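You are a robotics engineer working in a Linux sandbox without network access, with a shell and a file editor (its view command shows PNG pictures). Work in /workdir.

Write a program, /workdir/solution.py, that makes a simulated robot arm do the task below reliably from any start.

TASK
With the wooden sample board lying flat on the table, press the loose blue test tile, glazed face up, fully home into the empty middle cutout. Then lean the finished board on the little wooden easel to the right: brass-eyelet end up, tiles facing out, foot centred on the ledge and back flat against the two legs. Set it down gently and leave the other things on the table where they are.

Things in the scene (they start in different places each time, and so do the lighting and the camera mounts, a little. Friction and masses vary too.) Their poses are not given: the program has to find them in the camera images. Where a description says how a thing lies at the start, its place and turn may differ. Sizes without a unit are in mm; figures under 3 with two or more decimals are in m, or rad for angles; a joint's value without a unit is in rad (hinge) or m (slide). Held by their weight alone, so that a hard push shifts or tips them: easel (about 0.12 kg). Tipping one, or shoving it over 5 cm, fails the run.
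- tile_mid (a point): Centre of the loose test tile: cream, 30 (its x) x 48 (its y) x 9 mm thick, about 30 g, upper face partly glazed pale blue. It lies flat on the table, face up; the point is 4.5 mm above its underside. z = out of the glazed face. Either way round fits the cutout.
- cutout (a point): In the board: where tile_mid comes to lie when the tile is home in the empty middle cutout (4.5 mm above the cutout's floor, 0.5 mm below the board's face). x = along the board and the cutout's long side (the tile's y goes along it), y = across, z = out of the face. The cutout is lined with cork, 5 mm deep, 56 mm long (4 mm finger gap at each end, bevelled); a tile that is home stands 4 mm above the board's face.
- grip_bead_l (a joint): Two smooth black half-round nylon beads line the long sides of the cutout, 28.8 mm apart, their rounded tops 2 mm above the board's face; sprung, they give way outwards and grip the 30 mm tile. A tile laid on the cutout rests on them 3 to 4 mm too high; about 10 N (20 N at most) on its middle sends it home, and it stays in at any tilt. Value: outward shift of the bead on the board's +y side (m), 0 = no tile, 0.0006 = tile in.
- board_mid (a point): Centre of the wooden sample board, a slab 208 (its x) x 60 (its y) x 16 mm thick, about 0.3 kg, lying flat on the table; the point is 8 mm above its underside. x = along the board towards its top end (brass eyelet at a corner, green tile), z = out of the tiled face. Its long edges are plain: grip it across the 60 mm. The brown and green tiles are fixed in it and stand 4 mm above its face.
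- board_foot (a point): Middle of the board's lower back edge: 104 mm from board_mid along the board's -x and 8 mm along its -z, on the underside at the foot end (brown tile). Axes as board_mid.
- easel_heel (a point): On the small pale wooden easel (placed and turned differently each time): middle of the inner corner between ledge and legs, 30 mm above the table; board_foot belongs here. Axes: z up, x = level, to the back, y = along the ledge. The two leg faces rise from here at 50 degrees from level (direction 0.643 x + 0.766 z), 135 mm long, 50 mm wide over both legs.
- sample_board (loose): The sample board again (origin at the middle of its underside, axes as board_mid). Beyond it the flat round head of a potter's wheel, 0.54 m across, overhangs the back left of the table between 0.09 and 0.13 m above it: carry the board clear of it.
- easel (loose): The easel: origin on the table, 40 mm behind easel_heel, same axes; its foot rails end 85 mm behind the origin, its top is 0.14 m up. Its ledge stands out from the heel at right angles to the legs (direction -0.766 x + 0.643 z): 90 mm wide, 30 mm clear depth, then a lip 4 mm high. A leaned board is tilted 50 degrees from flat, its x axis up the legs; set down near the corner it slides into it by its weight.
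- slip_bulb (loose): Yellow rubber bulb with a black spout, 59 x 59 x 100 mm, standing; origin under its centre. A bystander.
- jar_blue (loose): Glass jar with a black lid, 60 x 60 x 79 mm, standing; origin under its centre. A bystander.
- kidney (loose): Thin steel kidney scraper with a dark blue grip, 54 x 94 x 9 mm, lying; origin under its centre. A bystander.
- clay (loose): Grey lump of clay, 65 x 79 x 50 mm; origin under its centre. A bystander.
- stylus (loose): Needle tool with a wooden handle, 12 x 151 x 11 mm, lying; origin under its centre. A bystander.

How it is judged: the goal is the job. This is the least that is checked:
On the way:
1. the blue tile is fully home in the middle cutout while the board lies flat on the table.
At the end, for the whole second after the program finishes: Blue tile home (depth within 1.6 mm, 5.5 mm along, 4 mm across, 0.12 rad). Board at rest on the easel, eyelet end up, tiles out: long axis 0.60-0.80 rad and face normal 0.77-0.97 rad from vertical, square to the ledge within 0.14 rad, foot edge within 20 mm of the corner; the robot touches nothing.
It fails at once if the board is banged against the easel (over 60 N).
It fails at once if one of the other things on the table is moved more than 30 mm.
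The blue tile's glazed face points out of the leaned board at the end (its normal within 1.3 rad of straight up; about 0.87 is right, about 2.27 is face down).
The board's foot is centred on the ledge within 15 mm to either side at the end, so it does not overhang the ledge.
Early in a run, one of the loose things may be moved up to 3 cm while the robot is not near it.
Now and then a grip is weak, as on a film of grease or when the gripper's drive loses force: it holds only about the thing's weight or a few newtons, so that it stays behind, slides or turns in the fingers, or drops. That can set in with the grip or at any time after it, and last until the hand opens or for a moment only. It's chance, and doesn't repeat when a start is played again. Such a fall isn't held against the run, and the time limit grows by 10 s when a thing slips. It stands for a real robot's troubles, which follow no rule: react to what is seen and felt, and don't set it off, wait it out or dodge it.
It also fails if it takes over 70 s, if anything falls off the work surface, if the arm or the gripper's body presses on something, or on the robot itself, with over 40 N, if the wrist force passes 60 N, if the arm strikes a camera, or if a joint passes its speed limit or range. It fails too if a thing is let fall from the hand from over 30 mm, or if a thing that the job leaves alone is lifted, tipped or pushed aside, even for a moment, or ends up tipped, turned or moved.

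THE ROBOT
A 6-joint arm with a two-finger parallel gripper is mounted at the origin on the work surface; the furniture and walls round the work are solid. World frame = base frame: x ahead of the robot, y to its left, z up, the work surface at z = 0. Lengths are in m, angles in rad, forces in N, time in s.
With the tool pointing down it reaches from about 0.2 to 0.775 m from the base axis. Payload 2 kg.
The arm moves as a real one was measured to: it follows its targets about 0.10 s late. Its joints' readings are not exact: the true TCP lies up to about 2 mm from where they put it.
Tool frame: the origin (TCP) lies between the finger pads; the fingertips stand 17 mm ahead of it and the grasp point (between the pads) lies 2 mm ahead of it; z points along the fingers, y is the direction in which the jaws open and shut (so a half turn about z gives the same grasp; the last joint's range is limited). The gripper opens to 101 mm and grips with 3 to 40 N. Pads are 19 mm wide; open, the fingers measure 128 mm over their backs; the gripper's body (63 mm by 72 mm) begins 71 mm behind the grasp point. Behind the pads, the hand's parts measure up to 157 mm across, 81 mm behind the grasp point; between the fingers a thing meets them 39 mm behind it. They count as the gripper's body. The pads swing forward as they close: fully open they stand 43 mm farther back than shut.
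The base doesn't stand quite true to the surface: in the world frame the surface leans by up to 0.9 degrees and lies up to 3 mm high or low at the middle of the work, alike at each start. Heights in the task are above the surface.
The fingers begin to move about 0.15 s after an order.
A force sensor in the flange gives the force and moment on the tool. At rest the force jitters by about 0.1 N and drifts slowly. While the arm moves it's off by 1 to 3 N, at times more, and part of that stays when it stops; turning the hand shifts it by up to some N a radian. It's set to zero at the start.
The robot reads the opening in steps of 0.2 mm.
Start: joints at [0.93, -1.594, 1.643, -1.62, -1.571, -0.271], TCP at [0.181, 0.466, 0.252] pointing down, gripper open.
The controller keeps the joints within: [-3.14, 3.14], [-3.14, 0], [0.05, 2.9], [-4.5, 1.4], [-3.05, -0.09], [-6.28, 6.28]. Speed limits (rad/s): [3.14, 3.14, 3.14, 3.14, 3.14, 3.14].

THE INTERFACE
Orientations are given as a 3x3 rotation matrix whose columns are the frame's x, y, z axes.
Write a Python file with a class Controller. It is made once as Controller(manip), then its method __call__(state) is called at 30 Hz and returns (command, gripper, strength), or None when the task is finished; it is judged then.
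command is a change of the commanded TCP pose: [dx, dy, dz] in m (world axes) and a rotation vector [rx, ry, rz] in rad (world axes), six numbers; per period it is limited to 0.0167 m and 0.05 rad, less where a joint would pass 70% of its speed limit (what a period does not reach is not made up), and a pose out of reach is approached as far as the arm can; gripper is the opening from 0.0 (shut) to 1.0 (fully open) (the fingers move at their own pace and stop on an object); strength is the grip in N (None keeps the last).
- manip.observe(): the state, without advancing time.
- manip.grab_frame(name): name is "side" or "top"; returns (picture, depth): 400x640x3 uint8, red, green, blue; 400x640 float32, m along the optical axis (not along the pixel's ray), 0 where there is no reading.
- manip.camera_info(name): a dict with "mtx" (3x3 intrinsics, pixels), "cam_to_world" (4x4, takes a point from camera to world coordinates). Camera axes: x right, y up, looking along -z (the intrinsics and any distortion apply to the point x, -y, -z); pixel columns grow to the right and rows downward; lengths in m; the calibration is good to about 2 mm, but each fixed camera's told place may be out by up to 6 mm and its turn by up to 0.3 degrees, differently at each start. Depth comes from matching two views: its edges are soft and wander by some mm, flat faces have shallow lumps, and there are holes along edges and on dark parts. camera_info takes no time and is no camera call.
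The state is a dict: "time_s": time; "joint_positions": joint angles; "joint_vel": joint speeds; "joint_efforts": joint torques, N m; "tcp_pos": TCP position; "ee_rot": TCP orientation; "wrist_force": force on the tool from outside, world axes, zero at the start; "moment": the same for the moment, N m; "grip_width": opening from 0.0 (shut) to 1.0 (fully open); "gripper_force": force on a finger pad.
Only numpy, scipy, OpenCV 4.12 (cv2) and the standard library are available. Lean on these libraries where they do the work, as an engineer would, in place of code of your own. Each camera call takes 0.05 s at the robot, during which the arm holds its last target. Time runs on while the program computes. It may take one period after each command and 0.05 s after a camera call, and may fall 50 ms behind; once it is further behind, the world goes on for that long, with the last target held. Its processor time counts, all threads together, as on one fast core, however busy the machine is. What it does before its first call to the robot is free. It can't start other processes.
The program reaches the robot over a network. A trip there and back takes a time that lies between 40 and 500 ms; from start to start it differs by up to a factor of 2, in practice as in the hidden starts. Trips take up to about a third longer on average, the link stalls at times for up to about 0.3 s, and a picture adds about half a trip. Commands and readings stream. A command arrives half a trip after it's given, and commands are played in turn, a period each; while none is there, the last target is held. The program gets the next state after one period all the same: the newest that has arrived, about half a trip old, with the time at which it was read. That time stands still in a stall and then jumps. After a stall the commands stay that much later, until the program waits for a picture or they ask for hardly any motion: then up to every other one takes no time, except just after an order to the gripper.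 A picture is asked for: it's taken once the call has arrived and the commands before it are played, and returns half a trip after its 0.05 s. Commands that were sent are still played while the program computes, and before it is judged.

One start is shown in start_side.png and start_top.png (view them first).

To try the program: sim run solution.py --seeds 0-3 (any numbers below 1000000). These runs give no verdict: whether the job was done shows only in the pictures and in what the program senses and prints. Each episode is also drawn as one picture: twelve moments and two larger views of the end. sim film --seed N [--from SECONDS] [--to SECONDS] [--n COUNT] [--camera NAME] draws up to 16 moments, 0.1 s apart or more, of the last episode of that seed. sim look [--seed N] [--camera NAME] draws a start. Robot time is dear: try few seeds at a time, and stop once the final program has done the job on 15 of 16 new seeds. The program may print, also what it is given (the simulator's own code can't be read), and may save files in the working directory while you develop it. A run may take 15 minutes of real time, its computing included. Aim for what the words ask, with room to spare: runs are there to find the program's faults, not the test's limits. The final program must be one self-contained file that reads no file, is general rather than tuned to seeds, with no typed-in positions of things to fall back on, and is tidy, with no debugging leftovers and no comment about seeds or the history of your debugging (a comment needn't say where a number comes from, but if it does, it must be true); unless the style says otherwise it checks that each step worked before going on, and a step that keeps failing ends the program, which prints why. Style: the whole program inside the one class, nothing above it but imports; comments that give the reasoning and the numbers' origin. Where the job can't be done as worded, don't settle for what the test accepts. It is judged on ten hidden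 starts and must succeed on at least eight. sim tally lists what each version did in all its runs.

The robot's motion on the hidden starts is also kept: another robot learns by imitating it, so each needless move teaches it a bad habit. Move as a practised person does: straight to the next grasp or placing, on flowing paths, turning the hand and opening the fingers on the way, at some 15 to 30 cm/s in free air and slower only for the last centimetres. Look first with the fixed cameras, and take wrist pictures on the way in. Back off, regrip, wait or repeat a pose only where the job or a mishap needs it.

View /workdir/start_side.png

View /workdir/start_top.png

```bash
cd /workdir; ls -la; sim --help; sim run --help; sim look --help; sim film --help; nproc; python3 -c "import matplotlib; print(1)"
```

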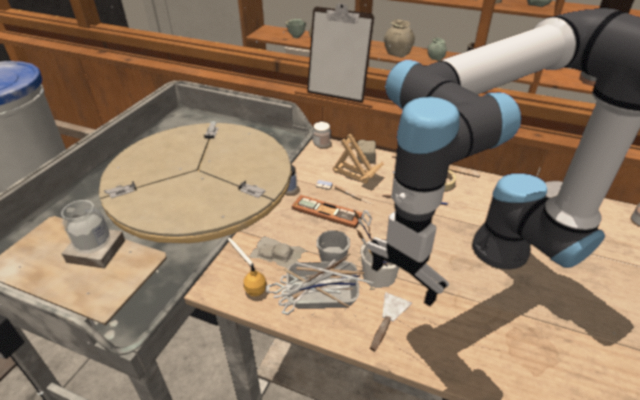

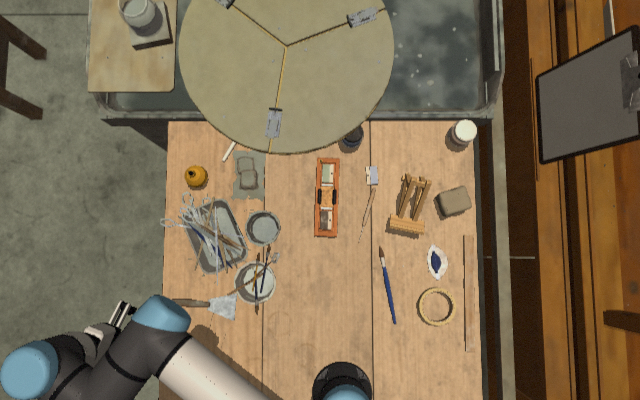

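```text
total 772
drwxr-xr-x  3 agent agent   4096 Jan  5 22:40 .
drwxr-xr-x 23 root  root    4096 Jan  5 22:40 ..
drwxr-xr-x  2 agent agent   4096 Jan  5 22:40 pics
-rw-r--r--  1 agent agent 372205 Jan  1  1970 start_side.png
-rw-r--r--  1 agent agent 403050 Jan  1  1970 start_top.png
usage: sim [-h] {run,look,film,tally} ...

positional arguments:
  {run,look,film,tally}

options:
  -h, --help            show this help message and exit
usage: sim run [-h] [--seeds SEEDS] [--film] program

positional arguments:
  program

options:
  -h, --help     show this help message and exit
  --seeds SEEDS
  --film
usage: sim look [-h] [--seed SEED] [--camera CAMERA]

options:
  -h, --help       show this help message and exit
  --seed SEED
  --camera CAMERA
usage: sim film [-h] [--seed SEED] [--from START] [--to STOP] [--n N]
                [--camera CAMERA]

options:
  -h, --help       show this help message and exit
  --seed SEED
  --from START
  --to STOP
  --n N
  --camera CAMERA
4
Traceback (most recent call last):
  File "<string>", line 1, in <module>
    import matplotlib; print(1)
    ^^^^^^^^^^^^^^^^^
ModuleNotFoundError: No module named 'matplotlib'
```

```bash
cd /workdir; mkdir -p data; cat > cap.py <<'E'
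import numpy as np, pickle, time, os
class Controller:
    def __init__(s, m):
        s.m=m
    def __call__(s, st):
        d={'st':st}
        for n in ('top','side'):
            d[n+'_info']=s.m.camera_info(n)
            d[n]=[]
            for i in range(3):
                d[n].append(s.m.grab_frame(n)); print(n, s.m.observe()['time_s'])
        k=len(os.listdir('/workdir/data'))
        fn='/workdir/data/c%s.pkl'%(str(abs(d['top_info']['cam_to_world'][0][3]))[2:9])
        pickle.dump(d,open(fn,'wb'))
        print(fn, st, d['top_info'], d['side_info'])
        return None
E
time sim run cap.py --seeds 0-7; ls data pics
```

```text
seed 0: ran (2.07 s)
  peaks (forces smoothed over 0.04 s; joint_speed as a share of its limit): {'wrist_N': 0.02, 'joint_speed': 0.0}
  printed:
    top 0.1
    top 0.2333
    top 0.3583
    side 0.4917
    side 0.6167
    side 0.75
    /workdir/data/c3758152.pkl {'time_s': 0.0, 'joint_positions': array([ 0.929676, -1.593912,  1.643436, -1.620288, -1.5708  , -0.271356]), 'joint_vel': array([ 3.23410217e-04, -8.51545594e-05, -4.38285982e-04, -8.02826878e-04,
           -6.63055334e-04, -3.25431591e-04]), 'joint_efforts': array([ 7.40526500e-03, -2.09199106e+01, -2.25268479e+01, -2.45875584e+00,
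           -7.23601357e-03,  1.77383247e-02]), 'tcp_pos': array([0.18070309, 0.46617953, 0.25198075]), 'ee_rot': array([[ 3.61395697e-01,  9.32412543e-01, -1.63906488e-05],
           [ 9.32412542e-01, -3.61395697e-01, -2.81044611e-05],
           [-3.21284620e-05, -5.12601517e-06, -9.99999999e-01]]), 'wrist_force': array([0., 0., 0.]), 'moment': array([-4.60792403e-05, -6.48349632e-04,  3.92193435e-04]), 'gripper_force': 0.0, 'grip_width': 0.9991369047619048} {'mtx': array([[510.05933662,   0.        , 319.40906183],
           [  0.        , 510.05933662, 195.01635081],
           [  0.        ,   0.        ,   1.        ]]), 'cam_to_world': array([[ 0.00266959,  0.99455046, -0.1042221 ,  0.37581529],
           [-0.99992602,  0.00389171,  0.01152453,  0.08363191],
           [ 0.01186733,  0.10418363,  0.99448727,  1.3560663 ],
           [ 0.        ,  0.        ,  0.        ,  1.        ]])} {'mtx': array([[461.78615873,   0.        , 322.8315302 ],
           [  0.        , 461.78615873, 204.68895716],
           [  0.        ,   0.        ,   1.        ]]), 'cam_to_world': array([[-0.93102611,  0.21975072, -0.29137605,  0.10272048],
           [-0.36489134, -0.5751341 ,  0.73217148,  1.0196552 ],
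           [-0.00668509,  0.78799136,  0.61565   ,  0.87161243],
           [ 0.        ,  0.        ,  0.        ,  1.        ]])}
seed 1: ran (2.33 s)
  peaks (forces smoothed over 0.04 s; joint_speed as a share of its limit): {'wrist_N': 0.02, 'joint_speed': 0.0}
  printed:
    top 0.1333
    top 0.3083
    top 0.475
    side 0.65
    side 0.8083
    side 0.9917
    /workdir/data/c3755871.pkl {'time_s': 0.0, 'joint_positions': array([ 0.9297  , -1.593888,  1.6434  , -1.620312, -1.570788, -0.271284]), 'joint_vel': array([-0.0001237 ,  0.00023003, -0.00034292, -0.00056064,  0.00058112,
            0.00023872]), 'joint_efforts': array([ 1.70255701e-02, -2.09780846e+01, -2.25048910e+01, -2.45216757e+00,
            4.17869202e-02,  4.13054411e-02]), 'tcp_pos': array([0.18070191, 0.46620363, 0.25198929]), 'ee_rot': array([[ 3.61440453e-01,  9.32395195e-01, -4.47658103e-06],
           [ 9.32395195e-01, -3.61440453e-01,  7.92389874e-06],
           [ 5.77018764e-06, -7.03796019e-06, -1.00000000e+00]]), 'wrist_force': array([0., 0., 0.]), 'moment': array([0.00751474, 0.00500954, 0.00283164]), 'gripper_force': 0.0, 'grip_width': 0.9991369047619048} {'mtx': array([[510.05933662,   0.        , 319.40906183],
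           [  0.        , 510.05933662, 195.01635081],
           [  0.        ,   0.        ,   1.        ]]), 'cam_to_world': array([[-0.01924978,  0.99663268, -0.07970407,  0.37558718],
           [-0.9997006 , -0.01798197,  0.01659378,  0.07289673],
           [ 0.01510467,  0.07999963,  0.99668044,  1.35169059],
           [ 0.        ,  0.        ,  0.        ,  1.        ]])} {'mtx': array([[461.78615873,   0.        , 322.8315302 ],
           [  0.        , 461.78615873, 204.68895716],
           [  0.        ,   0.        ,   1.        ]]), 'cam_to_world': array([[-0.93760944,  0.21742741, -0.27131874,  0.12032548],
           [-0.34768732, -0.58955737,  0.7290649 ,  1.02487998],
           [-0.00143927,  0.77791222,  0.62837131,  0.89474635],
           [ 0.        ,  0.        ,  0.        ,  1.        ]])}
seed 2: ran (2.28 s)
  peaks (forces smoothed over 0.04 s; joint_speed as a share of its limit): {'wrist_N': 0.02, 'joint_speed': 0.0}
  printed:
    top 0.125
    top 0.2917
    top 0.4583
    side 0.6167
    side 0.7833
    side 0.9417
    /workdir/data/c3618874.pkl {'time_s': 0.0, 'joint_positions': array([ 0.929736, -1.593888,  1.643424, -1.6203  , -1.570824, -0.271272]), 'joint_vel': array([-0.00020433, -0.00017365,  0.00062036, -0.00030045,  0.00026783,
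           -0.00080085]), 'joint_efforts': array([ 7.56463539e-03, -2.10171897e+01, -2.25285816e+01, -2.45964023e+00,
           -3.21057306e-03, -3.19632250e-02]), 'tcp_pos': array([0.18068717, 0.46619382, 0.25197629]), 'ee_rot': array([[ 3.61418075e-01,  9.32403869e-01,  2.84612756e-06],
           [ 9.32403868e-01, -3.61418074e-01, -4.24585387e-05],
           [-3.85598638e-05,  1.79990237e-05, -9.99999999e-01]]), 'wrist_force': array([0., 0., 0.]), 'moment': array([-0.00011536,  0.00109173,  0.00082326]), 'gripper_force': 0.0, 'grip_width': 0.9991369047619048} {'mtx': array([[510.05933662,   0.        , 319.40906183],
           [  0.        , 510.05933662, 195.01635081],
           [  0.        ,   0.        ,   1.        ]]), 'cam_to_world': array([[-0.02932254,  0.99445522, -0.10099012,  0.36188742],
           [-0.99956105, -0.02874462,  0.00717324,  0.06566316],
           [ 0.00423055,  0.10115613,  0.99486157,  1.38064726],
           [ 0.        ,  0.        ,  0.        ,  1.        ]])} {'mtx': array([[461.78615873,   0.        , 322.8315302 ],
           [  0.        , 461.78615873, 204.68895716],
           [  0.        ,   0.        ,   1.        ]]), 'cam_to_world': array([[-0.92936031,  0.22001611, -0.29644954,  0.12539976],
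           [-0.36880731, -0.58909959,  0.71898737,  1.01977811],
           [-0.01644949,  0.77753108,  0.62862933,  0.88987955],
           [ 0.        ,  0.        ,  0.        ,  1.        ]])}
seed 3: ran (2.26 s)
  peaks (forces smoothed over 0.04 s; joint_speed as a share of its limit): {'wrist_N': 0.02, 'joint_speed': 0.0}
  printed:
    top 0.125
    top 0.2833
    top 0.4333
    side 0.6
    side 0.7667
    side 0.925
    /workdir/data/c3771327.pkl {'time_s': 0.0, 'joint_positions': array([ 0.929712, -1.593888,  1.6434  , -1.6203  , -1.570764, -0.271296]), 'joint_vel': array([-0.00031081,  0.0004391 ,  0.00027996, -0.00017175, -0.00025167,
           -0.00064902]), 'joint_efforts': array([-2.95658275e-02, -2.10828903e+01, -2.25385760e+01, -2.40986916e+00,
            1.77239123e-02, -6.36888610e-03]), 'tcp_pos': array([0.18068796, 0.4662073 , 0.25198809]), 'ee_rot': array([[ 3.61418075e-01,  9.32403868e-01, -3.08881996e-05],
           [ 9.32403869e-01, -3.61418075e-01,  1.26600280e-05],
           [ 6.40705478e-07, -3.33758397e-05, -9.99999999e-01]]), 'wrist_force': array([0., 0., 0.]), 'moment': array([-0.00591594,  0.0009266 ,  0.00450987]), 'gripper_force': 0.0, 'grip_width': 0.9991369047619048} {'mtx': array([[510.05933662,   0.        , 319.40906183],
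           [  0.        , 510.05933662, 195.01635081],
           [  0.        ,   0.        ,   1.        ]]), 'cam_to_world': array([[-0.01247617,  0.99610419, -0.08729716,  0.37713275],
           [-0.99990186, -0.01187179,  0.00743903,  0.06518583],
           [ 0.00637367,  0.0873814 ,  0.99615454,  1.37555378],
           [ 0.        ,  0.        ,  0.        ,  1.        ]])} {'mtx': array([[461.78615873,   0.        , 322.8315302 ],
           [  0.        , 461.78615873, 204.68895716],
           [  0.        ,   0.        ,   1.        ]]), 'cam_to_world': array([[-0.9121754 ,  0.27746873, -0.30157443,  0.10234916],
           [-0.40888151, -0.56699167,  0.71507787,  1.01728837],
           [ 0.02742156,  0.77558465,  0.63064768,  0.88662353],
           [ 0.        ,  0.        ,  0.        ,  1.        ]])}
seed 4: ran (2.3 s)
  peaks (forces smoothed over 0.04 s; joint_speed as a share of its limit): {'wrist_N': 0.02, 'joint_speed': 0.0}
  printed:
    top 0.1333
    top 0.3
    top 0.475
    side 0.6417
    side 0.7917
    side 0.9583
    /workdir/data/c3777739.pkl {'time_s': 0.0, 'joint_positions': array([ 0.929712, -1.593888,  1.643412, -1.620276, -1.570788, -0.271308]), 'joint_vel': array([-7.05742183e-05,  2.69159292e-04,  2.52934974e-05, -8.22338372e-04,
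           -4.22360058e-04, -1.71631822e-04]), 'joint_efforts': array([-1.72132824e-04, -2.10516107e+01, -2.25387747e+01, -2.44204750e+00,
           -4.28850767e-02, -2.42834607e-02]), 'tcp_pos': array([0.18068709, 0.46619344, 0.25197979]), 'ee_rot': array([[ 3.61406886e-01,  9.32408206e-01, -3.31837877e-05],
           [ 9.32408205e-01, -3.61406887e-01, -3.05456461e-05],
           [-4.04738604e-05, -1.99014291e-05, -9.99999999e-01]]), 'wrist_force': array([0., 0., 0.]), 'moment': array([ 0.00104944, -0.0019628 ,  0.00918496]), 'gripper_force': 0.0, 'grip_width': 0.9991369047619048} {'mtx': array([[510.05933662,   0.        , 319.40906183],
           [  0.        , 510.05933662, 195.01635081],
           [  0.        ,   0.        ,   1.        ]]), 'cam_to_world': array([[-0.03281618,  0.99380365, -0.10619515,  0.37777393],
           [-0.99934372, -0.03099612,  0.01874462,  0.0710693 ],
           [ 0.01533683,  0.10674058,  0.99416861,  1.3483044 ],
           [ 0.        ,  0.        ,  0.        ,  1.        ]])} {'mtx': array([[461.78615873,   0.        , 322.8315302 ],
           [  0.        , 461.78615873, 204.68895716],
           [  0.        ,   0.        ,   1.        ]]), 'cam_to_world': array([[-0.91802043,  0.26272387, -0.29700951,  0.10934315],
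           [-0.39569545, -0.55829249,  0.72920135,  1.02615602],
           [ 0.02576042,  0.78694705,  0.61648256,  0.89530638],
           [ 0.        ,  0.        ,  0.        ,  1.        ]])}
seed 5: ran (2.02 s)
  peaks (forces smoothed over 0.04 s; joint_speed as a share of its limit): {'wrist_N': 0.02, 'joint_speed': 0.0}
  printed:
    top 0.0917
    top 0.2167
    top 0.3333
    side 0.45
    side 0.5833
    side 0.7
    /workdir/data/c3522224.pkl {'time_s': 0.0, 'joint_positions': array([ 0.929712, -1.593912,  1.643412, -1.620336, -1.570788, -0.271332]), 'joint_vel': array([ 1.75780974e-04,  7.98422252e-04, -1.06017567e-04, -1.11081331e-03,
            7.53323033e-05, -3.35597489e-04]), 'joint_efforts': array([ 4.21601995e-03, -2.11329191e+01, -2.25832095e+01, -2.42160015e+00,
           -5.47919131e-02,  2.06468439e-02]), 'tcp_pos': array([0.18069717, 0.46620694, 0.25199735]), 'ee_rot': array([[ 3.61384508e-01,  9.32416880e-01,  1.70536575e-05],
           [ 9.32416879e-01, -3.61384508e-01,  3.67759633e-05],
           [ 4.04534566e-05,  2.61085472e-06, -9.99999999e-01]]), 'wrist_force': array([0., 0., 0.]), 'moment': array([-0.00883952, -0.00310896, -0.00075413]), 'gripper_force': 0.0, 'grip_width': 0.9991369047619048} {'mtx': array([[510.05933662,   0.        , 319.40906183],
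           [  0.        , 510.05933662, 195.01635081],
           [  0.        ,   0.        ,   1.        ]]), 'cam_to_world': array([[-0.01980042,  0.99350438, -0.11205795,  0.35222246],
           [-0.99973364, -0.01834504,  0.01400405,  0.07155595],
           [ 0.01185738,  0.11230538,  0.99360299,  1.37833427],
           [ 0.        ,  0.        ,  0.        ,  1.        ]])} {'mtx': array([[461.78615873,   0.        , 322.8315302 ],
           [  0.        , 461.78615873, 204.68895716],
           [  0.        ,   0.        ,   1.        ]]), 'cam_to_world': array([[-0.93676082,  0.21308996, -0.27761814,  0.13126752],
           [-0.34971757, -0.60010081,  0.71942799,  1.01454434],
           [-0.01329599,  0.7710199 ,  0.63667223,  0.88071916],
           [ 0.        ,  0.        ,  0.        ,  1.        ]])}
seed 6: ran (2.06 s)
  peaks (forces smoothed over 0.04 s; joint_speed as a share of its limit): {'wrist_N': 0.02, 'joint_speed': 0.0}
  printed:
    top 0.1
    top 0.225
    top 0.35
    side 0.475
    side 0.6083
    side 0.7333
    /workdir/data/c3600034.pkl {'time_s': 0.0, 'joint_positions': array([ 0.929676, -1.593912,  1.643412, -1.620312, -1.570824, -0.271272]), 'joint_vel': array([-0.00034944,  0.0006735 ,  0.00025683, -0.00087339, -0.00033108,
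           -0.0001234 ]), 'joint_efforts': array([-1.39671370e-02, -2.10562931e+01, -2.25315168e+01, -2.40047366e+00,
            3.92465783e-02,  1.98304595e-02]), 'tcp_pos': array([0.18071854, 0.46618754, 0.25199495]), 'ee_rot': array([[ 3.61474019e-01,  9.32382182e-01,  3.15520765e-05],
           [ 9.32382182e-01, -3.61474019e-01, -3.99025175e-06],
           [ 7.68481626e-06,  3.08609662e-05, -9.99999999e-01]]), 'wrist_force': array([0., 0., 0.]), 'moment': array([ 0.00109333, -0.00591555,  0.00407899]), 'gripper_force': 0.0, 'grip_width': 0.9991369047619048} {'mtx': array([[510.05933662,   0.        , 319.40906183],
           [  0.        , 510.05933662, 195.01635081],
           [  0.        ,   0.        ,   1.        ]]), 'cam_to_world': array([[ 0.02382157,  0.99489941, -0.09801884,  0.36000348],
           [-0.99968654,  0.0244617 ,  0.00533391,  0.05284225],
           [ 0.00770441,  0.09786106,  0.99517026,  1.37941319],
           [ 0.        ,  0.        ,  0.        ,  1.        ]])} {'mtx': array([[461.78615873,   0.        , 322.8315302 ],
           [  0.        , 461.78615873, 204.68895716],
           [  0.        ,   0.        ,   1.        ]]), 'cam_to_world': array([[-0.92258263,  0.24906664, -0.29463044,  0.10559209],
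           [-0.38578354, -0.58862525,  0.71041634,  1.01483868],
           [ 0.00351409,  0.76908135,  0.63914125,  0.89587887],
           [ 0.        ,  0.        ,  0.        ,  1.        ]])}
seed 7: ran (2.33 s)
  peaks (forces smoothed over 0.04 s; joint_speed as a share of its limit): {'wrist_N': 0.02, 'joint_speed': 0.0}
  printed:
    top 0.1333
    top 0.3
    top 0.475
    side 0.65
    side 0.825
    side 0.9917
    /workdir/data/c3769038.pkl {'time_s': 0.0, 'joint_positions': array([ 0.929688, -1.593888,  1.6434  , -1.620348, -1.570788, -0.271332]), 'joint_vel': array([-0.00025774,  0.00014048,  0.00024336, -0.0004755 ,  0.00041219,
           -0.00069917]), 'joint_efforts': array([-1.32407024e-03, -2.10062755e+01, -2.25674745e+01, -2.35816562e+00,
           -3.72033707e-02, -6.17022619e-02]), 'tcp_pos': array([0.18071432, 0.46621059, 0.25199289]), 'ee_rot': array([[ 3.61406886e-01,  9.32408206e-01,  1.70545402e-05],
           [ 9.32408205e-01, -3.61406886e-01,  3.67755540e-05],
           [ 4.04534566e-05,  2.61085472e-06, -9.99999999e-01]]), 'wrist_force': array([0., 0., 0.]), 'moment': array([ 0.00697103, -0.00242981, -0.00643638]), 'gripper_force': 0.0, 'grip_width': 0.9991369047619048} {'mtx': array([[510.05933662,   0.        , 319.40906183],
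           [  0.        , 510.05933662, 195.01635081],
           [  0.        ,   0.        ,   1.        ]]), 'cam_to_world': array([[-0.01572382,  0.99612973, -0.08647731,  0.37690389],
           [-0.99922688, -0.0125379 ,  0.03726172,  0.08178889],
           [ 0.03603326,  0.08699635,  0.99555675,  1.34832081],
           [ 0.        ,  0.        ,  0.        ,  1.        ]])} {'mtx': array([[461.78615873,   0.        , 322.8315302 ],
           [  0.        , 461.78615873, 204.68895716],
           [  0.        ,   0.        ,   1.        ]]), 'cam_to_world': array([[-0.91705486,  0.26208524, -0.3005357 ,  0.10451464],
           [-0.39815244, -0.56018885,  0.72640421,  1.00058256],
           [ 0.02202307,  0.78581154,  0.61807379,  0.86605968],
           [ 0.        ,  0.        ,  0.        ,  1.        ]])}
8 run
data:
c3522224.pkl
c3600034.pkl
c3618874.pkl
c3755871.pkl
c3758152.pkl
c3769038.pkl
c3771327.pkl
c3777739.pkl

pics:

real	0m26.728s
user	0m0.039s
sys	0m0.000s
```

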